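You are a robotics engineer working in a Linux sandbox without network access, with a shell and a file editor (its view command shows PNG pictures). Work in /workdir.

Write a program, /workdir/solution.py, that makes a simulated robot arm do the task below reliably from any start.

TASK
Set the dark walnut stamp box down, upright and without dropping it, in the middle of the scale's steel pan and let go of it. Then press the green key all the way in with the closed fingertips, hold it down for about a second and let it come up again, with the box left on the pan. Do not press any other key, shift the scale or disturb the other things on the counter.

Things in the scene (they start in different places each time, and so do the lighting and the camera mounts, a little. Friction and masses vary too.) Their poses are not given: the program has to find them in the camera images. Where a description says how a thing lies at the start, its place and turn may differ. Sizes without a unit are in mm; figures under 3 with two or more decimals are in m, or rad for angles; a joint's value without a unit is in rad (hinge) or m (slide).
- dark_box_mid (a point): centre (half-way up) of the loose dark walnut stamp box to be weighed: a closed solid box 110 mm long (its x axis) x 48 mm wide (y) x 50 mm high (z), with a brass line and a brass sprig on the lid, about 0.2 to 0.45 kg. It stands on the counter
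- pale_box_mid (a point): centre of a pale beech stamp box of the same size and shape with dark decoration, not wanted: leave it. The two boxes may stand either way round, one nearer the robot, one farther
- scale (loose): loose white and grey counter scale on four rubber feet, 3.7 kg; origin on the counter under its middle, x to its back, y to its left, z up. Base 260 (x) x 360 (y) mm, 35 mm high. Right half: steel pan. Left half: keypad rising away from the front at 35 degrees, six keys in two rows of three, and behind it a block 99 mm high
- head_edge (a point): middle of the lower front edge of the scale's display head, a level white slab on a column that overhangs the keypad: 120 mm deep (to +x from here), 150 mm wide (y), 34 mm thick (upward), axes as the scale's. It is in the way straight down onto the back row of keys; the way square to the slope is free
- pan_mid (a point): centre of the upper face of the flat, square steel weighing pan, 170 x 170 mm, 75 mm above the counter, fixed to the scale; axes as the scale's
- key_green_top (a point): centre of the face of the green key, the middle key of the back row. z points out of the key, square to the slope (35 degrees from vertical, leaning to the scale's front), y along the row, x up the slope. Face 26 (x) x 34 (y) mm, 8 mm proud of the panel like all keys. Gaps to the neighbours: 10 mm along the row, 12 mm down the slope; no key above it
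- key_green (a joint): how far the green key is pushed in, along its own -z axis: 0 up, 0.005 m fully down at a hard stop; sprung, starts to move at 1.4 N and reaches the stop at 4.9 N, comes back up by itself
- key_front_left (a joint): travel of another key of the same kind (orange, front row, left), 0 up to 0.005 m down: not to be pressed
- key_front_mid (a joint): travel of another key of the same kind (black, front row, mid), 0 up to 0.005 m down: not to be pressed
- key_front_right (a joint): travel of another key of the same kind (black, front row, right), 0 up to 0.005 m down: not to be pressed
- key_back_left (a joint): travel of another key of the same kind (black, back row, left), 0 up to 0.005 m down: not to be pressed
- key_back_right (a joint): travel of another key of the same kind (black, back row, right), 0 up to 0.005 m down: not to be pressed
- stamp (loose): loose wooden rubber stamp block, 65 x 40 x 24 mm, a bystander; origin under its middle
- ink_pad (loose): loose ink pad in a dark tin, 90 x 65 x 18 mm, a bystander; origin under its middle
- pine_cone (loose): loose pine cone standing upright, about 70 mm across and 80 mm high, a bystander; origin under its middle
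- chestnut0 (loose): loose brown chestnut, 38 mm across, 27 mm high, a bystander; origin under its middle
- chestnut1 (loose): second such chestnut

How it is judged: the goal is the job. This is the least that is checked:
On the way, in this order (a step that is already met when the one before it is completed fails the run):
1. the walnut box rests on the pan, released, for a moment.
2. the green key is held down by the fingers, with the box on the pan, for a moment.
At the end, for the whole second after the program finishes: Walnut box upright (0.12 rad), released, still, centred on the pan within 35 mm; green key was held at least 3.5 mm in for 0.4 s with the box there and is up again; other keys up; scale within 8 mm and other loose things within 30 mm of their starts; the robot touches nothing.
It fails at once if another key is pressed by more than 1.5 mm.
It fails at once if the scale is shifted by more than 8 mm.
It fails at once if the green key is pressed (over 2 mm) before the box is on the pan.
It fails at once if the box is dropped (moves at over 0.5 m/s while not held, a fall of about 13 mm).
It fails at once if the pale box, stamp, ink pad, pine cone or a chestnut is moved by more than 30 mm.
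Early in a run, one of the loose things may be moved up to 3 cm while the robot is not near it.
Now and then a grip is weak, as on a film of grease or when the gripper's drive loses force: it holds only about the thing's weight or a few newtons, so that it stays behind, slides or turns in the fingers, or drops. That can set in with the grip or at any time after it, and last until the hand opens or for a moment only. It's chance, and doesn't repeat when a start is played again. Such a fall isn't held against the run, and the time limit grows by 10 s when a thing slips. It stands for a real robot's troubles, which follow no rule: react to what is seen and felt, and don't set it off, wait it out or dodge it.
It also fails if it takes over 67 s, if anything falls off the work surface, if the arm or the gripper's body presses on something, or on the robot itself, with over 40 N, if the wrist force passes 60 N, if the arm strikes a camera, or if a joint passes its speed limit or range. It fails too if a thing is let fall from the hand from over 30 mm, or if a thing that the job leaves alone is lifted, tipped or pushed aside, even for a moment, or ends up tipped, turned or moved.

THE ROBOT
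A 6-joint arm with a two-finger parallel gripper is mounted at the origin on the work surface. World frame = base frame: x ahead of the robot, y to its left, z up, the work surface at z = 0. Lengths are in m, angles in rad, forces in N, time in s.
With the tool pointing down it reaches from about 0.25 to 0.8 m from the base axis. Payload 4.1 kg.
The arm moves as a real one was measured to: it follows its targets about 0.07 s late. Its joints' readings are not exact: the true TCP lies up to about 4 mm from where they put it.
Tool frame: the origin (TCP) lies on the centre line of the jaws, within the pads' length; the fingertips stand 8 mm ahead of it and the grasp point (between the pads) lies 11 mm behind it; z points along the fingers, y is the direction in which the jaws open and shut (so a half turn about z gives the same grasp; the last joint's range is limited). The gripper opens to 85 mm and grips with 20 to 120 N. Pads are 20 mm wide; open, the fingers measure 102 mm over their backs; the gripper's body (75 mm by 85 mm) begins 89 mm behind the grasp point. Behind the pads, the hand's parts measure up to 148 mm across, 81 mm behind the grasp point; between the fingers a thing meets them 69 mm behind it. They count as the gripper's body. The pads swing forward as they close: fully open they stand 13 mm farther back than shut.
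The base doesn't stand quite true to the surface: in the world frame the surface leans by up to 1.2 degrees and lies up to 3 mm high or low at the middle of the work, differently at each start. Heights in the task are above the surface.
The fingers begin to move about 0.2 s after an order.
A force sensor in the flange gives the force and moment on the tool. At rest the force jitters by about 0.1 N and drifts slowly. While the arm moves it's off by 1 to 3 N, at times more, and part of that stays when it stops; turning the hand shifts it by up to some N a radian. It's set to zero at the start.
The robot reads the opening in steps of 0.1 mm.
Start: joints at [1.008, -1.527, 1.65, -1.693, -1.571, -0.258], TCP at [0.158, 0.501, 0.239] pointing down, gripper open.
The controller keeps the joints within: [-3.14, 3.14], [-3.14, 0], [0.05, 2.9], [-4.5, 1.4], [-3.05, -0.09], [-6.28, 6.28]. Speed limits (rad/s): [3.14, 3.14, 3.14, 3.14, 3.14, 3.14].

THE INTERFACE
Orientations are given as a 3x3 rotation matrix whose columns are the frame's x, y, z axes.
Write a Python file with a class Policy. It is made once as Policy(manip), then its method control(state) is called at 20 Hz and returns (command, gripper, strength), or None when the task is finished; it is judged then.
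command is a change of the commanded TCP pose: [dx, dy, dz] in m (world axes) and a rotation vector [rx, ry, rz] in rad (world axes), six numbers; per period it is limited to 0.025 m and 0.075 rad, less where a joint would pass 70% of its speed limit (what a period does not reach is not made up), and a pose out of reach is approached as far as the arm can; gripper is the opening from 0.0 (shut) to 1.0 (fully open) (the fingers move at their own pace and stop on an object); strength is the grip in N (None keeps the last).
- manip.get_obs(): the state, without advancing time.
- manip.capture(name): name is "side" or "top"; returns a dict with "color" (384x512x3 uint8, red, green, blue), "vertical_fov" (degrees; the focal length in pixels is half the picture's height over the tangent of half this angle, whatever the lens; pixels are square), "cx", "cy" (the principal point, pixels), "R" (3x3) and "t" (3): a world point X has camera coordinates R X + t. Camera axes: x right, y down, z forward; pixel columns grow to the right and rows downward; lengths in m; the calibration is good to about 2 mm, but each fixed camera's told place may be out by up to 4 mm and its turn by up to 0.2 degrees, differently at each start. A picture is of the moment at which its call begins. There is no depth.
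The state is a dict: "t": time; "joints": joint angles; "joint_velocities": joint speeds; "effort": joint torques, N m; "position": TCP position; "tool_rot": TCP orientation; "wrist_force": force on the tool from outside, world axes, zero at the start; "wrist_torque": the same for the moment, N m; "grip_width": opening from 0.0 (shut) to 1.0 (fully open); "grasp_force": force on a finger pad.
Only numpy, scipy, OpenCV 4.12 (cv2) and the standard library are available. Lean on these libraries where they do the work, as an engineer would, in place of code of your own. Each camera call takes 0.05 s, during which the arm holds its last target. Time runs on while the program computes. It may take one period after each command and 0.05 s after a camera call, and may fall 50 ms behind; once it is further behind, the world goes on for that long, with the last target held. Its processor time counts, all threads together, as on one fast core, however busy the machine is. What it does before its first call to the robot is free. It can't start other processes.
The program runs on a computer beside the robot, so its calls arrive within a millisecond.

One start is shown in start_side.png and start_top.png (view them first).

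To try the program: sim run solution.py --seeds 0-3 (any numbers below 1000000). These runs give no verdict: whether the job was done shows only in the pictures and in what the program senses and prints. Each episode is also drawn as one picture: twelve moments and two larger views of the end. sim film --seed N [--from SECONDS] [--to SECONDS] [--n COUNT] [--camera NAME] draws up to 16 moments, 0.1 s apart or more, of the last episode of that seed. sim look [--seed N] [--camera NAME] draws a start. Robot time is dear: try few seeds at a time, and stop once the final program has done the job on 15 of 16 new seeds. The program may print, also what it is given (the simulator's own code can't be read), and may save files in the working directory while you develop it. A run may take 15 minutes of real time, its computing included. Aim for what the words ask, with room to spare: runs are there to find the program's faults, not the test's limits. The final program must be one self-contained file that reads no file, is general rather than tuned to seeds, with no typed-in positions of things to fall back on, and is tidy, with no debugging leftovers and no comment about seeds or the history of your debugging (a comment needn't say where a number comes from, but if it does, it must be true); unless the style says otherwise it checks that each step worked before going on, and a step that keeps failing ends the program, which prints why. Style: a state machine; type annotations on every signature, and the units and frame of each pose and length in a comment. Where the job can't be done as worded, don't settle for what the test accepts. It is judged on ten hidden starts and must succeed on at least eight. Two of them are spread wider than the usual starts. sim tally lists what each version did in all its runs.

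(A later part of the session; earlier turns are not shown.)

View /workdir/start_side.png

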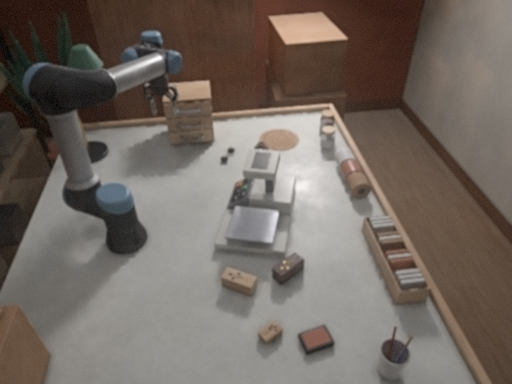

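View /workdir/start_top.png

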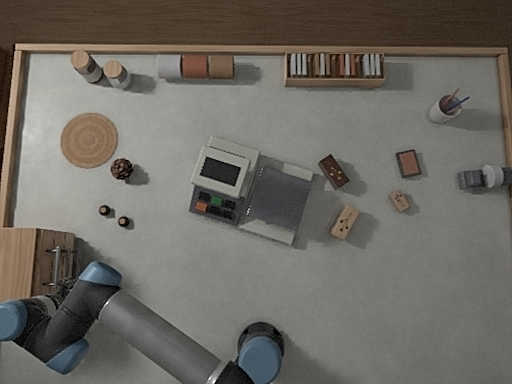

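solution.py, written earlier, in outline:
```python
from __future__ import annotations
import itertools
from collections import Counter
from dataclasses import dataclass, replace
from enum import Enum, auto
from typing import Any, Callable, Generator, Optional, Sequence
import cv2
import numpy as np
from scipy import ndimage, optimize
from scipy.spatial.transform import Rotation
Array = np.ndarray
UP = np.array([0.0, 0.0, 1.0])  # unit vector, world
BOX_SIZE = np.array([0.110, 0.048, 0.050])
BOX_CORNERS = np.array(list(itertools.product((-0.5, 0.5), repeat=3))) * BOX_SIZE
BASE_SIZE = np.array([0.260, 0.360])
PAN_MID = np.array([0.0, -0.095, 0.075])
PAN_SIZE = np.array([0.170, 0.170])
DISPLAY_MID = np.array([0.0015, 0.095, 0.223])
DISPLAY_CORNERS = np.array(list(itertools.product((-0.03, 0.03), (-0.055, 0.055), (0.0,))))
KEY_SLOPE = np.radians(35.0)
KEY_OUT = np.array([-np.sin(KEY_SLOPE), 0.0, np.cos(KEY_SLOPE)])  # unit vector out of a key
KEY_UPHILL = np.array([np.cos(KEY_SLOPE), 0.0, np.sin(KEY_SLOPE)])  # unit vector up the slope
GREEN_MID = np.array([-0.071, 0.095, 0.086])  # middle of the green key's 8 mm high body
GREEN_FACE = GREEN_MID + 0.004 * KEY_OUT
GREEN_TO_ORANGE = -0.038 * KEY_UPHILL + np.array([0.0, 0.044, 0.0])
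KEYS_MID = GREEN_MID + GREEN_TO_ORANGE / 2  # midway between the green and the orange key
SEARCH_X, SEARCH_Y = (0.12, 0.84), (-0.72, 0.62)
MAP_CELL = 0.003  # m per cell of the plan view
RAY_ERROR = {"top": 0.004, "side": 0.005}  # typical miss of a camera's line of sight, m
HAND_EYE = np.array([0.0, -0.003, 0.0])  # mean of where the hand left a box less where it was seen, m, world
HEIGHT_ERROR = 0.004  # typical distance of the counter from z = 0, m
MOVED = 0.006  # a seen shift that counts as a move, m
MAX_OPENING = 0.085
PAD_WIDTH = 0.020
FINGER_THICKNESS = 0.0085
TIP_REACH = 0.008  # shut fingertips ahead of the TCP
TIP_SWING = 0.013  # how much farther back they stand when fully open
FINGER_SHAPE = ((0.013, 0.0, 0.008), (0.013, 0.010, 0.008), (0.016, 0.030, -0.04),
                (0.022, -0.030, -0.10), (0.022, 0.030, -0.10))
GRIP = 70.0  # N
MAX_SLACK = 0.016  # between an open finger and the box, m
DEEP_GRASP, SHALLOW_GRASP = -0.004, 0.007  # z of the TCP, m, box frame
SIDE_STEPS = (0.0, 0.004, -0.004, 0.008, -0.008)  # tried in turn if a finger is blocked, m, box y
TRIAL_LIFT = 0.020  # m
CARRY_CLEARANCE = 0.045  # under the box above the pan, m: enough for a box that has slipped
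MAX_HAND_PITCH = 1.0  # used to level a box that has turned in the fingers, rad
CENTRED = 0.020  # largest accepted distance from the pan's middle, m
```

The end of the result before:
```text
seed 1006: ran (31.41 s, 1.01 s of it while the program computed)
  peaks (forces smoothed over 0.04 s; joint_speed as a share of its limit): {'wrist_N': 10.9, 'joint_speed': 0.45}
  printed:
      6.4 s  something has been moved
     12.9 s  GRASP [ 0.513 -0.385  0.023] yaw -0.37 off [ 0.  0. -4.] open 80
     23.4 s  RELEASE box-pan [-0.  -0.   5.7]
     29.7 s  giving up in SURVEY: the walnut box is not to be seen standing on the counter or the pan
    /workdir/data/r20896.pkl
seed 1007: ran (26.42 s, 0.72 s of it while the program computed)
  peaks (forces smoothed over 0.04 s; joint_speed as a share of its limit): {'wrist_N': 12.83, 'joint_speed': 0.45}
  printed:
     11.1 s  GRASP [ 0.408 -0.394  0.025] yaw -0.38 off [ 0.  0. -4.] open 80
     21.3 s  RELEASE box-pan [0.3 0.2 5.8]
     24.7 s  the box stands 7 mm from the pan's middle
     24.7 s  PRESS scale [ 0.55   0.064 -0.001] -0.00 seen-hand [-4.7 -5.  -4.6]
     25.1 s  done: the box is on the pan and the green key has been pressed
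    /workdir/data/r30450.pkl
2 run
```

```bash
cd /workdir; cat > t9.py <<'E'
import pickle,glob,os,sys
import solution as S
from solution import *
np.set_printoptions(precision=2,suppress=True,linewidth=200)
def pairs():
    for f in sorted(glob.glob('data/g*.pkl')):
        d=pickle.load(open(f,'rb')); yield f[5:-4],d['top'][:2],d['side'][:2]
    for f in sorted(glob.glob('data/r*.pkl'),key=os.path.getmtime):
        R=pickle.load(open(f,'rb')); V={}; T=np.array([r['t'] for r in R['rec']]); L=[]
        for t,c,k in R['shots']: V.setdefault((t,c),[]).append(k)
        for t,c in V:
            if c=='top' and len(V[t,c])==2 and (t,'side') in V: L.append(t)
        for t in (L if f[6:11] in('20896','30450') else [L[0],L[-1]]): yield '%s@%.0f'%(f[5:-4],t),V[t,'top'],V[t,'side']
if __name__=='__main__':
  for n,a,b in pairs():
    top,side=View('top',a),View('side',b); ft=sight_scale(top); sc=locate_scale(top,side,ft)
    walnut = ramp(top.warm, 0.04, 0.10) * ramp(top.light, 0.66, 0.54); o=[]
    for px,yaw,m in lid_candidates(top,walnut,3):
        h=.025+.075*over_pan(sc,top.at_height(px,.125)); p,c=fit_outline(top,top.dark,BOX_CORNERS,Pose(top.at_height(px,h),yaw),.005); q,c2=fit_outline(side,side.dark,BOX_CORNERS,p,.02)
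        L=lid_pixels(top,p); md=lambda c:np.median(sample(c,L)); l=sample(top.light,L)
        o.append('m%.2f c%.2f %.2f L%.2f o%.2f w%.2f hue%.2f b%.2f'%(m,c,c2,md(top.light),md(top.orange),md(top.warm),md(top.orange/(top.warm*(2*top.light+.05)+1e-3)),np.mean(l>np.median(l)+.1)))
    print('%-10s'%n,' | '.join(o[:2]))
E
python3 t9.py
```

```text
g0_2296    m0.91 c0.31 0.20 L0.35 o0.12 w0.24 hue0.64 b0.30 | m0.62 c0.15 0.10 L0.56 o0.26 w0.24 hue0.88 b0.28
g10_7571   m0.83 c0.22 0.11 L0.37 o0.12 w0.20 hue0.64 b0.32 | m0.68 c0.20 0.09 L0.53 o0.28 w0.28 hue0.90 b0.23
g11_6980   m0.84 c0.22 0.19 L0.41 o0.12 w0.19 hue0.67 b0.24 | m0.54 c0.08 0.09 L0.24 o0.01 w0.05 hue0.73 b0.20
g12_3303   m0.84 c0.24 0.16 L0.43 o0.10 w0.16 hue0.66 b0.14 | m0.73 c0.15 0.09 L0.53 o0.21 w0.22 hue0.85 b0.10
g12_5318   m0.91 c0.21 0.13 L0.34 o0.10 w0.19 hue0.64 b0.16 | m0.70 c0.27 0.06 L0.46 o0.24 w0.27 hue0.91 b0.11
g14_5079   m0.90 c0.22 0.15 L0.35 o0.10 w0.22 hue0.58 b0.26 | m0.75 c0.20 0.10 L0.48 o0.26 w0.29 hue0.89 b0.20
g15_5393   m0.90 c0.25 0.19 L0.42 o0.09 w0.15 hue0.63 b0.21 | m0.61 c0.19 0.08 L0.55 o0.27 w0.26 hue0.90 b0.07
g1_5416    m0.86 c0.24 0.19 L0.39 o0.10 w0.18 hue0.61 b0.21 | m0.73 c0.30 0.13 L0.50 o0.27 w0.29 hue0.86 b0.06
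g2_4390    m0.93 c0.31 0.19 L0.27 o0.11 w0.28 hue0.57 b0.29 | m0.66 c0.28 0.11 L0.54 o0.28 w0.28 hue0.85 b0.04
g3_3859    m0.88 c0.21 0.18 L0.41 o0.13 w0.20 hue0.69 b0.22 | m0.56 c0.11 0.13 L0.37 o0.08 w0.16 hue0.71 b0.35
g4_3696    m0.90 c0.21 0.14 L0.35 o0.12 w0.23 hue0.63 b0.25 | m0.68 c0.22 0.11 L0.54 o0.29 w0.29 hue0.86 b0.25
g5_6115    m0.84 c0.23 0.13 L0.40 o0.11 w0.19 hue0.59 b0.25 | m0.71 c0.23 0.08 L0.50 o0.25 w0.27 hue0.88 b0.15
g6_4596    m0.87 c0.31 0.19 L0.33 o0.13 w0.27 hue0.62 b0.29 | m0.62 c0.18 0.09 L0.55 o0.30 w0.29 hue0.89 b0.28
g7_6220    m0.82 c0.21 0.20 L0.48 o0.08 w0.13 hue0.60 b0.15 | m0.71 c0.17 0.12 L0.52 o0.25 w0.25 hue0.88 b0.10
g8_3747    m0.93 c0.33 0.16 L0.31 o0.13 w0.25 hue0.70 b0.16 | m0.76 c0.17 0.09 L0.52 o0.27 w0.27 hue0.91 b0.23
g8_6736    m0.93 c0.32 0.11 L0.35 o0.13 w0.22 hue0.71 b0.22 | m0.54 c0.10 0.08 L0.36 o0.08 w0.18 hue0.76 b0.39
r01319@3   m0.86 c0.24 0.19 L0.40 o0.11 w0.18 hue0.61 b0.20 | m0.72 c0.30 0.13 L0.51 o0.27 w0.28 hue0.86 b0.07
r01319@25  m0.80 c0.23 0.11 L0.47 o0.11 w0.16 hue0.62 b0.22 | m0.72 c0.30 0.13 L0.51 o0.27 w0.28 hue0.87 b0.07
r16354@3   m0.93 c0.33 0.16 L0.32 o0.13 w0.25 hue0.69 b0.17 | m0.75 c0.18 0.08 L0.52 o0.27 w0.26 hue0.91 b0.10
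r16354@35  m0.91 c0.20 0.16 L0.39 o0.13 w0.21 hue0.72 b0.15 | m0.76 c0.17 0.08 L0.53 o0.27 w0.26 hue0.91 b0.23
r72446@3   m0.92 c0.30 0.19 L0.34 o0.12 w0.24 hue0.64 b0.30 | m0.67 c0.15 0.10 L0.55 o0.25 w0.24 hue0.88 b0.28
r72446@35  m0.91 c0.23 0.17 L0.34 o0.12 w0.24 hue0.66 b0.17 | m0.68 c0.15 0.09 L0.55 o0.25 w0.24 hue0.88 b0.28
r98156@3   m0.86 c0.24 0.19 L0.39 o0.11 w0.18 hue0.62 b0.21 | m0.72 c0.30 0.13 L0.51 o0.27 w0.29 hue0.86 b0.07
r98156@38  m0.83 c0.23 0.09 L0.46 o0.10 w0.17 hue0.61 b0.18 | m0.73 c0.30 0.13 L0.50 o0.27 w0.28 hue0.87 b0.07
r53803@3   m0.93 c0.32 0.11 L0.35 o0.13 w0.23 hue0.70 b0.21 | m0.58 c0.25 0.09 L0.56 o0.27 w0.27 hue0.87 b0.14
r53803@40  m0.91 c0.24 0.14 L0.34 o0.12 w0.23 hue0.69 b0.20 | m0.59 c0.26 0.10 L0.56 o0.27 w0.27 hue0.87 b0.15
r06839@3   m0.89 c0.20 0.14 L0.35 o0.12 w0.24 hue0.63 b0.25 | m0.66 c0.22 0.10 L0.55 o0.29 w0.29 hue0.86 b0.25
r06839@36  m0.94 c0.17 0.20 L0.27 o0.10 w0.24 hue0.65 b0.25 | m0.67 c0.22 0.10 L0.54 o0.29 w0.29 hue0.87 b0.25
r51194@3   m0.87 c0.21 0.18 L0.42 o0.13 w0.20 hue0.68 b0.22 | m0.56 c0.10 0.12 L0.62 o0.10 w0.16 hue0.71 b0.23
r51194@36  m0.91 c0.15 0.17 L0.38 o0.11 w0.21 hue0.65 b0.17 | m0.56 c0.11 0.13 L0.37 o0.09 w0.16 hue0.70 b0.35
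r11551@3   m0.84 c0.23 0.13 L0.41 o0.11 w0.19 hue0.58 b0.27 | m0.70 c0.23 0.08 L0.51 o0.25 w0.27 hue0.87 b0.12
r11551@36  m0.89 c0.14 0.15 L0.37 o0.10 w0.19 hue0.59 b0.17 | m0.71 c0.23 0.08 L0.51 o0.25 w0.26 hue0.87 b0.12
r95424@3   m0.93 c0.30 0.19 L0.27 o0.11 w0.28 hue0.58 b0.30 | m0.64 c0.28 0.11 L0.54 o0.28 w0.28 hue0.84 b0.04
r95424@43  m0.91 c0.20 0.16 L0.33 o0.11 w0.23 hue0.60 b0.28 | m0.65 c0.28 0.11 L0.54 o0.28 w0.28 hue0.85 b0.04
r35397@3   m0.88 c0.31 0.19 L0.33 o0.13 w0.27 hue0.62 b0.29 | m0.64 c0.18 0.09 L0.54 o0.30 w0.29 hue0.88 b0.28
r35397@38  m0.87 c0.19 0.12 L0.34 o0.12 w0.25 hue0.64 b0.24 | m0.66 c0.18 0.09 L0.54 o0.29 w0.29 hue0.89 b0.28
r92395@3   m0.82 c0.20 0.20 L0.46 o0.08 w0.13 hue0.59 b0.15 | m0.65 c0.17 0.12 L0.54 o0.25 w0.25 hue0.87 b0.12
r92395@36  m0.84 c0.10 0.11 L0.42 o0.08 w0.14 hue0.62 b0.13 | m0.64 c0.17 0.12 L0.54 o0.25 w0.25 hue0.87 b0.12
r91708@3   m0.90 c0.22 0.14 L0.35 o0.10 w0.22 hue0.57 b0.27 | m0.75 c0.22 0.11 L0.48 o0.26 w0.28 hue0.89 b0.08
r91708@36  m0.86 c0.11 0.13 L0.37 o0.11 w0.22 hue0.57 b0.32 | m0.75 c0.20 0.10 L0.48 o0.26 w0.29 hue0.89 b0.20
r37370@3   m0.83 c0.22 0.11 L0.38 o0.11 w0.20 hue0.63 b0.31 | m0.68 c0.20 0.09 L0.53 o0.28 w0.28 hue0.89 b0.23
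r37370@36  m0.80 c0.12 0.11 L0.41 o0.10 w0.15 hue0.66 b0.20 | m0.68 c0.20 0.09 L0.53 o0.28 w0.28 hue0.89 b0.23
r73606@3   m0.82 c0.27 0.14 L0.38 o0.10 w0.19 hue0.61 b0.27 | m0.73 c0.17 0.09 L0.39 o0.22 w0.29 hue0.90 b0.08
r73606@23  m0.92 c0.24 0.14 L0.44 o0.11 w0.14 hue0.80 b0.00 | m0.73 c0.18 0.09 L0.40 o0.22 w0.29 hue0.90 b0.04
r38299@3   m0.70 c0.13 0.09 L0.54 o0.22 w0.21 hue0.93 b0.20 | m0.70 c0.13 0.09 L0.54 o0.22 w0.21 hue0.93 b0.20
r38299@39  m0.91 c0.17 0.17 L0.32 o0.10 w0.19 hue0.69 b0.24 | m0.67 c0.15 0.10 L0.55 o0.22 w0.20 hue0.92 b0.20
r70859@3   m0.90 c0.22 0.18 L0.38 o0.11 w0.20 hue0.65 b0.17 | m0.68 c0.15 0.10 L0.53 o0.28 w0.29 hue0.89 b0.25
r70859@51  m0.88 c0.11 0.13 L0.43 o0.12 w0.18 hue0.66 b0.19 | m0.70 c0.15 0.10 L0.53 o0.28 w0.28 hue0.89 b0.25
r49970@3   m0.96 c0.30 0.20 L0.33 o0.11 w0.21 hue0.69 b0.15 | m0.72 c0.20 0.10 L0.48 o0.29 w0.30 hue0.96 b0.25
r49970@50  m0.79 c0.10 0.18 L0.45 o0.10 w0.14 hue0.67 b0.26 | m0.72 c0.21 0.10 L0.47 o0.28 w0.29 hue0.96 b0.25
r46730@3   m0.91 c0.29 0.17 L0.34 o0.12 w0.22 hue0.67 b0.19 | m0.73 c0.22 0.03 L0.52 o0.26 w0.28 hue0.86 b0.17
r46730@48  m0.93 c0.19 0.20 L0.34 o0.12 w0.24 hue0.66 b0.14 | m0.73 c0.22 0.03 L0.51 o0.26 w0.28 hue0.86 b0.18
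r63528@3   m0.88 c0.22 0.14 L0.46 o0.09 w0.16 hue0.60 b0.17 | m0.38 c0.14 0.10 L0.61 o0.22 w0.21 hue0.83 b0.17
r63528@53  m0.89 c0.14 0.15 L0.41 o0.08 w0.16 hue0.55 b0.14 | m0.39 c0.15 0.10 L0.60 o0.22 w0.20 hue0.84 b0.01
r97692@3   m0.88 c0.26 0.16 L0.43 o0.13 w0.21 hue0.69 b0.11 | m0.68 c0.24 0.10 L0.54 o0.26 w0.26 hue0.86 b0.15
r97692@38  m0.90 c0.15 0.14 L0.37 o0.11 w0.21 hue0.64 b0.17 | m0.69 c0.24 0.10 L0.54 o0.26 w0.26 hue0.85 b0.15
r47104@3   m0.84 c0.20 0.16 L0.38 o0.08 w0.15 hue0.62 b0.13 | m0.71 c0.13 0.10 L0.52 o0.24 w0.25 hue0.86 b0.28
r47104@38  m0.86 c0.10 0.12 L0.41 o0.09 w0.17 hue0.59 b0.24 | m0.71 c0.13 0.10 L0.52 o0.24 w0.25 hue0.86 b0.28
r07336@3   m0.83 c0.24 0.18 L0.43 o0.13 w0.20 hue0.67 b0.25 | m0.53 c0.13 0.11 L0.39 o0.11 w0.19 hue0.74 b0.36
r07336@39  m0.90 c0.20 0.17 L0.37 o0.11 w0.18 hue0.68 b0.16 | m0.54 c0.13 0.11 L0.39 o0.11 w0.19 hue0.74 b0.35
r04266@3   m0.86 c0.25 0.13 L0.35 o0.11 w0.22 hue0.58 b0.30 | m0.70 c0.21 0.09 L0.53 o0.28 w0.29 hue0.88 b0.15
r04266@38  m0.93 c0.17 0.15 L0.28 o0.09 w0.24 hue0.58 b0.23 | m0.71 c0.21 0.09 L0.53 o0.28 w0.29 hue0.87 b0.15
r35016@3   m0.90 c0.21 0.18 L0.37 o0.13 w0.23 hue0.64 b0.18 | m0.73 c0.09 0.11 L0.51 o0.24 w0.26 hue0.85 b0.10
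r35016@39  m0.89 c0.18 0.13 L0.47 o0.12 w0.17 hue0.68 b0.14 | m0.74 c0.14 0.11 L0.51 o0.23 w0.25 hue0.85 b0.30
r60743@3   m0.90 c0.30 0.19 L0.36 o0.14 w0.24 hue0.65 b0.33 | m0.55 c0.26 0.09 L0.56 o0.32 w0.29 hue0.93 b0.03
r60743@40  m0.84 c0.27 0.21 L0.31 o0.11 w0.25 hue0.67 b0.08 | m0.56 c0.26 0.09 L0.55 o0.32 w0.29 hue0.93 b0.03
r30450@3   m0.52 c0.09 0.05 L0.41 o0.10 w0.20 hue0.62 b0.35 | m0.49 c0.15 0.17 L0.58 o0.07 w0.10 hue0.61 b0.11
r30450@3   m0.51 c0.09 0.05 L0.41 o0.10 w0.20 hue0.64 b0.36 | m0.51 c0.15 0.17 L0.58 o0.07 w0.10 hue0.62 b0.11
r30450@6   m0.68 c0.17 0.17 L0.53 o0.08 w0.11 hue0.64 b0.10 | m0.54 c0.04 0.05 L0.52 o0.09 w0.19 hue0.50 b0.19
r30450@25  m0.88 c0.14 0.10 L0.41 o0.12 w0.19 hue0.63 b0.23 | m0.52 c0.09 0.05 L0.41 o0.10 w0.19 hue0.64 b0.34
r20896@3   m0.90 c0.19 0.15 L0.40 o0.12 w0.19 hue0.67 b0.17 | m0.48 c0.06 0.06 L0.47 o0.09 w0.13 hue0.65 b0.34
r20896@10  m0.90 c0.18 0.15 L0.41 o0.12 w0.19 hue0.68 b0.18 | m0.48 c0.07 0.07 L0.52 o0.10 w0.14 hue0.67 b0.37
r20896@27  m0.85 c0.03 0.15 L0.48 o0.12 w0.16 hue0.71 b0.21 | m0.48 c0.07 0.07 L0.51 o0.09 w0.14 hue0.68 b0.37
r20896@27  m0.85 c0.03 0.15 L0.48 o0.12 w0.16 hue0.71 b0.22 | m0.48 c0.07 0.07 L0.52 o0.10 w0.13 hue0.68 b0.37
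r20896@30  m0.84 c0.03 0.15 L0.49 o0.13 w0.16 hue0.71 b0.22 | m0.46 c0.06 0.07 L0.51 o0.10 w0.13 hue0.68 b0.36
```

```bash
cd /workdir; cat > t10.py <<'E'
from t9 import *
for n,a,b in pairs():
    top,side=View('top',a),View('side',b); ft=sight_scale(top); sc=locate_scale(top,side,ft)
    wood = ramp(top.warm, 0.03, 0.08)*ramp(top.orange,.26,.19); o=[]
    for px,yaw,m in lid_candidates(top,wood,3):
        h=.025+.075*over_pan(sc,top.at_height(px,.125)); p,c=fit_outline(top,top.brown,BOX_CORNERS,Pose(top.at_height(px,h),yaw),.01)
        L=lid_pixels(top,p); l=sample(top.light,L); md=np.median(l); lo,hi=np.percentile(l,[5,95])
        o.append('m%.2f c%.2f L%.2f o%.2f -%.2f +%.2f b%.2f'%(m,c,md,np.median(sample(top.orange,L)),md-lo,hi-md,np.mean(l>md+.1)))
    print('%-10s'%n,' | '.join(o))
E
python3 t10.py
```

```text
g0_2296    m0.97 c0.48 L0.35 o0.12 -0.05 +0.28 b0.30 | m0.92 c0.14 L0.89 o0.16 -0.32 +0.04 b0.00 | m0.64 c0.08 L0.86 o0.15 -0.26 +0.22 b0.19
g10_7571   m0.96 c0.34 L0.37 o0.12 -0.05 +0.36 b0.33 | m0.81 c0.12 L0.84 o0.15 -0.29 +0.08 b0.00 | m0.66 c0.10 L0.77 o0.12 -0.18 +0.22 b0.24
g11_6980   m0.94 c0.31 L0.41 o0.12 -0.05 +0.31 b0.25 | m0.90 c0.16 L0.83 o0.14 -0.25 +0.05 b0.00 | m0.62 c0.10 L0.77 o0.06 -0.14 +0.13 b0.12
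g12_3303   m0.94 c0.13 L0.79 o0.13 -0.20 +0.05 b0.00 | m0.94 c0.34 L0.43 o0.10 -0.03 +0.21 b0.14 | m0.63 c0.22 L0.53 o0.21 -0.17 +0.29 b0.10
g12_5318   m0.97 c0.31 L0.34 o0.10 -0.04 +0.23 b0.16 | m0.81 c0.21 L0.80 o0.16 -0.25 +0.05 b0.00 | m0.74 c0.13 L0.47 o0.09 -0.18 +0.07 b0.02
g14_5079   m0.95 c0.32 L0.34 o0.10 -0.05 +0.27 b0.27 | m0.86 c0.14 L0.75 o0.12 -0.24 +0.05 b0.00 | m0.62 c0.09 L0.66 o0.11 -0.15 +0.31 b0.30
g15_5393   m0.97 c0.34 L0.42 o0.09 -0.04 +0.20 b0.22 | m0.91 c0.20 L0.77 o0.11 -0.20 +0.06 b0.00 | m0.60 c0.09 L0.74 o0.06 -0.16 +0.23 b0.19
g1_5416    m0.95 c0.32 L0.39 o0.10 -0.03 +0.25 b0.21 | m0.94 c0.16 L0.85 o0.14 -0.26 +0.05 b0.00 | m0.62 c0.10 L0.91 o0.07 -0.29 +0.12 b0.28
g2_4390    m0.98 c0.47 L0.27 o0.11 -0.05 +0.44 b0.29 | m0.93 c0.13 L0.79 o0.13 -0.27 +0.06 b0.00 | m0.62 c0.08 L0.73 o0.06 -0.14 +0.27 b0.30
g3_3859    m0.98 c0.33 L0.41 o0.13 -0.04 +0.24 b0.21 | m0.85 c0.13 L0.89 o0.15 -0.29 +0.10 b0.03 | m0.65 c0.09 L0.87 o0.11 -0.23 +0.17 b0.33
g4_3696    m0.98 c0.32 L0.35 o0.12 -0.05 +0.27 b0.25 | m0.89 c0.17 L0.78 o0.16 -0.29 +0.07 b0.00 | m0.65 c0.10 L0.81 o0.07 -0.17 +0.19 b0.28
g5_6115    m0.96 c0.33 L0.40 o0.11 -0.04 +0.28 b0.26 | m0.81 c0.16 L0.82 o0.13 -0.23 +0.06 b0.00 | m0.64 c0.09 L0.73 o0.13 -0.18 +0.23 b0.21
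g6_4596    m0.92 c0.49 L0.33 o0.13 -0.07 +0.44 b0.30 | m0.88 c0.17 L0.80 o0.16 -0.27 +0.05 b0.00 | m0.71 c0.20 L0.39 o0.06 -0.15 +0.24 b0.27
g7_6220    m0.95 c0.28 L0.48 o0.08 -0.05 +0.25 b0.15 | m0.93 c0.14 L0.76 o0.11 -0.20 +0.06 b0.00 | m0.62 c0.10 L0.76 o0.07 -0.24 +0.15 b0.17
g8_3747    m0.97 c0.52 L0.31 o0.13 -0.03 +0.29 b0.16 | m0.86 c0.15 L0.83 o0.16 -0.27 +0.05 b0.00 | m0.74 c0.12 L0.45 o0.08 -0.14 +0.08 b0.00
g8_6736    m0.95 c0.50 L0.35 o0.13 -0.03 +0.26 b0.21 | m0.85 c0.12 L0.94 o0.15 -0.34 +0.04 b0.00 | m0.64 c0.08 L0.85 o0.12 -0.19 +0.19 b0.20
r01319@3   m0.95 c0.32 L0.39 o0.11 -0.03 +0.24 b0.21 | m0.94 c0.16 L0.84 o0.14 -0.24 +0.07 b0.00 | m0.63 c0.10 L0.91 o0.07 -0.29 +0.12 b0.29
r01319@25  m0.95 c0.16 L0.86 o0.14 -0.26 +0.05 b0.00 | m0.94 c0.34 L0.47 o0.11 -0.05 +0.27 b0.21 | m0.62 c0.10 L0.91 o0.07 -0.29 +0.12 b0.28
r16354@3   m0.98 c0.51 L0.32 o0.13 -0.04 +0.30 b0.17 | m0.85 c0.15 L0.83 o0.15 -0.27 +0.05 b0.00 | m0.63 c0.08 L0.76 o0.14 -0.19 +0.22 b0.28
r16354@35  m0.98 c0.35 L0.39 o0.13 -0.04 +0.26 b0.15 | m0.85 c0.15 L0.83 o0.15 -0.27 +0.05 b0.00 | m0.63 c0.08 L0.76 o0.14 -0.20 +0.22 b0.28
r72446@3   m0.97 c0.47 L0.34 o0.12 -0.04 +0.27 b0.31 | m0.91 c0.15 L0.87 o0.16 -0.31 +0.04 b0.00 | m0.64 c0.08 L0.84 o0.15 -0.25 +0.21 b0.18
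r72446@35  m0.96 c0.40 L0.34 o0.12 -0.07 +0.26 b0.17 | m0.91 c0.15 L0.86 o0.16 -0.32 +0.05 b0.00 | m0.64 c0.07 L0.84 o0.15 -0.25 +0.21 b0.18
r98156@3   m0.95 c0.32 L0.39 o0.11 -0.04 +0.25 b0.21 | m0.94 c0.16 L0.84 o0.14 -0.24 +0.07 b0.00 | m0.63 c0.10 L0.91 o0.07 -0.29 +0.11 b0.28
r98156@38  m0.95 c0.34 L0.46 o0.10 -0.05 +0.31 b0.18 | m0.94 c0.16 L0.83 o0.14 -0.24 +0.07 b0.00 | m0.63 c0.10 L0.91 o0.07 -0.29 +0.11 b0.21
r53803@3   m0.94 c0.50 L0.35 o0.13 -0.04 +0.26 b0.21 | m0.83 c0.12 L0.91 o0.15 -0.32 +0.04 b0.00 | m0.64 c0.08 L0.85 o0.12 -0.20 +0.20 b0.22
r53803@40  m0.96 c0.43 L0.34 o0.12 -0.08 +0.29 b0.20 | m0.84 c0.12 L0.91 o0.15 -0.34 +0.04 b0.00 | m0.64 c0.08 L0.84 o0.12 -0.20 +0.20 b0.21
r06839@3   m0.98 c0.32 L0.36 o0.12 -0.05 +0.28 b0.24 | m0.88 c0.17 L0.78 o0.16 -0.29 +0.08 b0.00 | m0.65 c0.11 L0.82 o0.07 -0.17 +0.19 b0.26
r06839@36  m0.96 c0.32 L0.27 o0.10 -0.04 +0.27 b0.25 | m0.89 c0.17 L0.78 o0.16 -0.28 +0.07 b0.00 | m0.65 c0.11 L0.81 o0.07 -0.16 +0.19 b0.25
r51194@3   m0.98 c0.32 L0.42 o0.13 -0.03 +0.25 b0.23 | m0.84 c0.13 L0.89 o0.16 -0.31 +0.10 b0.04 | m0.67 c0.14 L0.55 o0.09 -0.19 +0.12 b0.07
r51194@36  m0.95 c0.29 L0.38 o0.11 -0.07 +0.23 b0.17 | m0.84 c0.13 L0.88 o0.15 -0.30 +0.10 b0.04 | m0.67 c0.14 L0.54 o0.09 -0.19 +0.12 b0.08
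r11551@3   m0.96 c0.33 L0.41 o0.11 -0.04 +0.28 b0.26 | m0.80 c0.16 L0.83 o0.13 -0.23 +0.06 b0.00 | m0.65 c0.09 L0.74 o0.13 -0.17 +0.22 b0.23
r11551@36  m0.96 c0.26 L0.37 o0.10 -0.08 +0.31 b0.16 | m0.81 c0.16 L0.82 o0.12 -0.24 +0.05 b0.00 | m0.64 c0.09 L0.73 o0.13 -0.18 +0.24 b0.23
r95424@3   m0.98 c0.46 L0.27 o0.11 -0.04 +0.45 b0.31 | m0.93 c0.13 L0.79 o0.12 -0.28 +0.06 b0.00 | m0.61 c0.08 L0.74 o0.06 -0.13 +0.27 b0.31
r95424@43  m0.98 c0.38 L0.33 o0.11 -0.06 +0.33 b0.28 | m0.93 c0.13 L0.79 o0.12 -0.25 +0.06 b0.00 | m0.62 c0.07 L0.73 o0.06 -0.13 +0.27 b0.28
r35397@3   m0.91 c0.48 L0.33 o0.13 -0.07 +0.44 b0.29 | m0.87 c0.16 L0.80 o0.15 -0.24 +0.05 b0.00 | m0.71 c0.19 L0.44 o0.06 -0.15 +0.30 b0.34
r35397@38  m0.93 c0.37 L0.34 o0.12 -0.12 +0.44 b0.23 | m0.87 c0.16 L0.79 o0.15 -0.24 +0.04 b0.00 | m0.71 c0.19 L0.43 o0.06 -0.14 +0.30 b0.34
r92395@3   m0.95 c0.27 L0.46 o0.08 -0.04 +0.26 b0.15 | m0.89 c0.09 L0.89 o0.12 -0.25 +0.03 b0.00 | m0.61 c0.10 L0.74 o0.06 -0.21 +0.15 b0.20
r92395@36  m0.95 c0.18 L0.42 o0.08 -0.06 +0.25 b0.14 | m0.89 c0.09 L0.88 o0.12 -0.23 +0.03 b0.00 | m0.61 c0.09 L0.76 o0.10 -0.22 +0.19 b0.18
r91708@3   m0.95 c0.32 L0.34 o0.10 -0.05 +0.28 b0.27 | m0.86 c0.14 L0.76 o0.12 -0.24 +0.05 b0.00 | m0.62 c0.09 L0.67 o0.11 -0.15 +0.30 b0.30
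r91708@36  m0.95 c0.22 L0.37 o0.11 -0.06 +0.32 b0.33 | m0.90 c0.14 L0.76 o0.12 -0.22 +0.04 b0.00 | m0.62 c0.09 L0.67 o0.11 -0.16 +0.30 b0.31
r37370@3   m0.96 c0.33 L0.38 o0.11 -0.06 +0.35 b0.31 | m0.81 c0.12 L0.83 o0.15 -0.29 +0.08 b0.00 | m0.66 c0.10 L0.77 o0.12 -0.18 +0.22 b0.24
r37370@36  m0.93 c0.23 L0.41 o0.10 -0.09 +0.33 b0.19 | m0.81 c0.13 L0.83 o0.15 -0.30 +0.08 b0.00 | m0.66 c0.10 L0.77 o0.14 -0.21 +0.23 b0.24
r73606@3   m0.91 c0.37 L0.38 o0.10 -0.10 +0.30 b0.28 | m0.88 c0.08 L0.88 o0.12 -0.31 +0.04 b0.00 | m0.62 c0.07 L0.79 o0.07 -0.17 +0.13 b0.16
r73606@23  m0.95 c0.34 L0.44 o0.11 -0.03 +0.03 b0.00 | m0.88 c0.08 L0.89 o0.12 -0.28 +0.05 b0.00 | m0.62 c0.09 L0.80 o0.07 -0.17 +0.22 b0.30
r38299@3   m0.94 c0.11 L0.82 o0.10 -0.17 +0.04 b0.00 | m0.87 c0.24 L0.47 o0.07 -0.04 +0.17 b0.13 | m0.64 c0.09 L0.74 o0.06 -0.14 +0.21 b0.27
r38299@39  m0.97 c0.30 L0.32 o0.10 -0.07 +0.32 b0.23 | m0.95 c0.11 L0.82 o0.09 -0.16 +0.04 b0.00 | m0.62 c0.09 L0.75 o0.05 -0.10 +0.20 b0.26
r70859@3   m0.95 c0.34 L0.38 o0.11 -0.03 +0.22 b0.17 | m0.88 c0.13 L0.85 o0.11 -0.24 +0.08 b0.00 | m0.63 c0.10 L0.79 o0.05 -0.18 +0.17 b0.25
r70859@51  m0.98 c0.23 L0.43 o0.12 -0.03 +0.30 b0.18 | m0.88 c0.13 L0.84 o0.11 -0.24 +0.08 b0.00 | m0.63 c0.10 L0.78 o0.05 -0.18 +0.16 b0.24
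r49970@3   m0.99 c0.44 L0.33 o0.11 -0.03 +0.22 b0.16 | m0.77 c0.14 L0.74 o0.14 -0.21 +0.07 b0.00 | m0.62 c0.11 L0.70 o0.07 -0.15 +0.28 b0.35
r49970@50  m0.95 c0.19 L0.45 o0.10 -0.04 +0.29 b0.26 | m0.77 c0.14 L0.73 o0.14 -0.22 +0.06 b0.00 | m0.63 c0.11 L0.69 o0.07 -0.16 +0.28 b0.35
r46730@3   m0.97 c0.44 L0.34 o0.12 -0.05 +0.29 b0.19 | m0.87 c0.10 L0.86 o0.11 -0.21 +0.06 b0.00 | m0.64 c0.09 L0.79 o0.11 -0.25 +0.21 b0.20
r46730@48  m0.94 c0.36 L0.34 o0.12 -0.07 +0.23 b0.14 | m0.88 c0.10 L0.88 o0.10 -0.23 +0.06 b0.00 | m0.64 c0.09 L0.78 o0.11 -0.24 +0.22 b0.20
r63528@3   m0.94 c0.31 L0.46 o0.09 -0.03 +0.16 b0.17 | m0.85 c0.10 L0.96 o0.13 -0.29 +0.07 b0.00 | m0.62 c0.08 L0.88 o0.06 -0.21 +0.09 b0.00
r63528@53  m0.95 c0.24 L0.41 o0.08 -0.10 +0.18 b0.14 | m0.85 c0.10 L0.95 o0.13 -0.29 +0.07 b0.00 | m0.62 c0.08 L0.87 o0.07 -0.21 +0.08 b0.00
r97692@3   m0.96 c0.39 L0.43 o0.13 -0.04 +0.20 b0.12 | m0.94 c0.14 L0.84 o0.15 -0.28 +0.07 b0.00 | m0.64 c0.10 L0.77 o0.06 -0.11 +0.24 b0.27
r97692@38  m0.95 c0.27 L0.37 o0.11 -0.05 +0.24 b0.17 | m0.94 c0.14 L0.83 o0.14 -0.27 +0.07 b0.00 | m0.64 c0.10 L0.77 o0.06 -0.14 +0.24 b0.30
r47104@3   m0.92 c0.27 L0.38 o0.08 -0.03 +0.21 b0.14 | m0.90 c0.12 L0.81 o0.12 -0.22 +0.08 b0.00 | m0.63 c0.07 L0.80 o0.11 -0.23 +0.09 b0.04
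r47104@38  m0.97 c0.19 L0.41 o0.09 -0.05 +0.24 b0.24 | m0.90 c0.12 L0.81 o0.12 -0.22 +0.08 b0.00 | m0.63 c0.07 L0.80 o0.11 -0.22 +0.09 b0.04
r07336@3   m0.94 c0.36 L0.43 o0.13 -0.05 +0.26 b0.25 | m0.85 c0.10 L0.91 o0.13 -0.30 +0.06 b0.00 | m0.64 c0.08 L0.88 o0.11 -0.18 +0.06 b0.00
r07336@39  m0.96 c0.32 L0.37 o0.11 -0.06 +0.21 b0.16 | m0.85 c0.10 L0.91 o0.13 -0.30 +0.06 b0.00 | m0.63 c0.08 L0.87 o0.11 -0.15 +0.06 b0.00
r04266@3   m0.96 c0.36 L0.35 o0.11 -0.05 +0.33 b0.29 | m0.84 c0.13 L0.80 o0.14 -0.22 +0.06 b0.00 | m0.64 c0.08 L0.72 o0.11 -0.18 +0.28 b0.22
r04266@38  m0.98 c0.31 L0.28 o0.09 -0.07 +0.26 b0.23 | m0.84 c0.13 L0.78 o0.14 -0.24 +0.07 b0.00 | m0.65 c0.08 L0.71 o0.11 -0.18 +0.28 b0.23
r35016@3   m0.98 c0.33 L0.37 o0.13 -0.03 +0.28 b0.18 | m0.82 c0.19 L0.74 o0.13 -0.19 +0.05 b0.00 | m0.62 c0.10 L0.73 o0.06 -0.14 +0.21 b0.29
r35016@39  m0.97 c0.29 L0.47 o0.12 -0.04 +0.22 b0.14 | m0.81 c0.19 L0.74 o0.13 -0.18 +0.05 b0.00 | m0.62 c0.11 L0.57 o0.05 -0.17 +0.18 b0.10
r60743@3   m0.99 c0.45 L0.36 o0.14 -0.05 +0.29 b0.33 | m0.75 c0.13 L0.84 o0.14 -0.25 +0.04 b0.00 | m0.64 c0.09 L0.88 o0.06 -0.22 +0.12 b0.23
r60743@40  m0.80 c0.47 L0.31 o0.11 -0.11 +0.15 b0.07 | m0.76 c0.14 L0.83 o0.14 -0.27 +0.04 b0.00 | m0.64 c0.09 L0.88 o0.06 -0.21 +0.12 b0.24
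r30450@3   m0.87 c0.21 L0.58 o0.07 -0.08 +0.19 b0.11 | m0.71 c0.14 L0.89 o0.15 -0.26 +0.06 b0.00 | m0.65 c0.12 L0.55 o0.09 -0.15 +0.07 b0.02
r30450@3   m0.87 c0.21 L0.58 o0.07 -0.08 +0.19 b0.11 | m0.70 c0.14 L0.89 o0.15 -0.27 +0.06 b0.00 | m0.66 c0.12 L0.55 o0.09 -0.16 +0.07 b0.02
r30450@6   m0.88 c0.24 L0.53 o0.08 -0.08 +0.16 b0.10 | m0.71 c0.14 L0.90 o0.16 -0.25 +0.06 b0.00 | m0.68 c0.11 L0.54 o0.09 -0.14 +0.05 b0.00
r30450@25  m0.98 c0.26 L0.41 o0.12 -0.09 +0.47 b0.23 | m0.70 c0.14 L0.88 o0.15 -0.26 +0.06 b0.00 | m0.66 c0.11 L0.55 o0.09 -0.17 +0.07 b0.03
r20896@3   m0.97 c0.29 L0.40 o0.12 -0.03 +0.22 b0.18 | m0.87 c0.13 L0.78 o0.14 -0.23 +0.05 b0.00 | m0.62 c0.08 L0.77 o0.06 -0.15 +0.21 b0.36
r20896@10  m0.97 c0.27 L0.41 o0.12 -0.04 +0.23 b0.17 | m0.85 c0.13 L0.78 o0.14 -0.23 +0.05 b0.00 | m0.62 c0.09 L0.78 o0.05 -0.16 +0.21 b0.37
r20896@27  m0.99 c0.12 L0.48 o0.12 -0.04 +0.27 b0.20 | m0.86 c0.13 L0.77 o0.14 -0.21 +0.05 b0.00 | m0.62 c0.09 L0.78 o0.06 -0.16 +0.20 b0.37
r20896@27  m0.99 c0.12 L0.47 o0.12 -0.04 +0.27 b0.21 | m0.87 c0.13 L0.77 o0.14 -0.23 +0.06 b0.00 | m0.62 c0.09 L0.77 o0.06 -0.16 +0.20 b0.37
r20896@30  m0.99 c0.12 L0.49 o0.13 -0.04 +0.27 b0.21 | m0.87 c0.13 L0.79 o0.14 -0.23 +0.06 b0.00 | m0.61 c0.10 L0.82 o0.06 -0.18 +0.18 b0.35
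```

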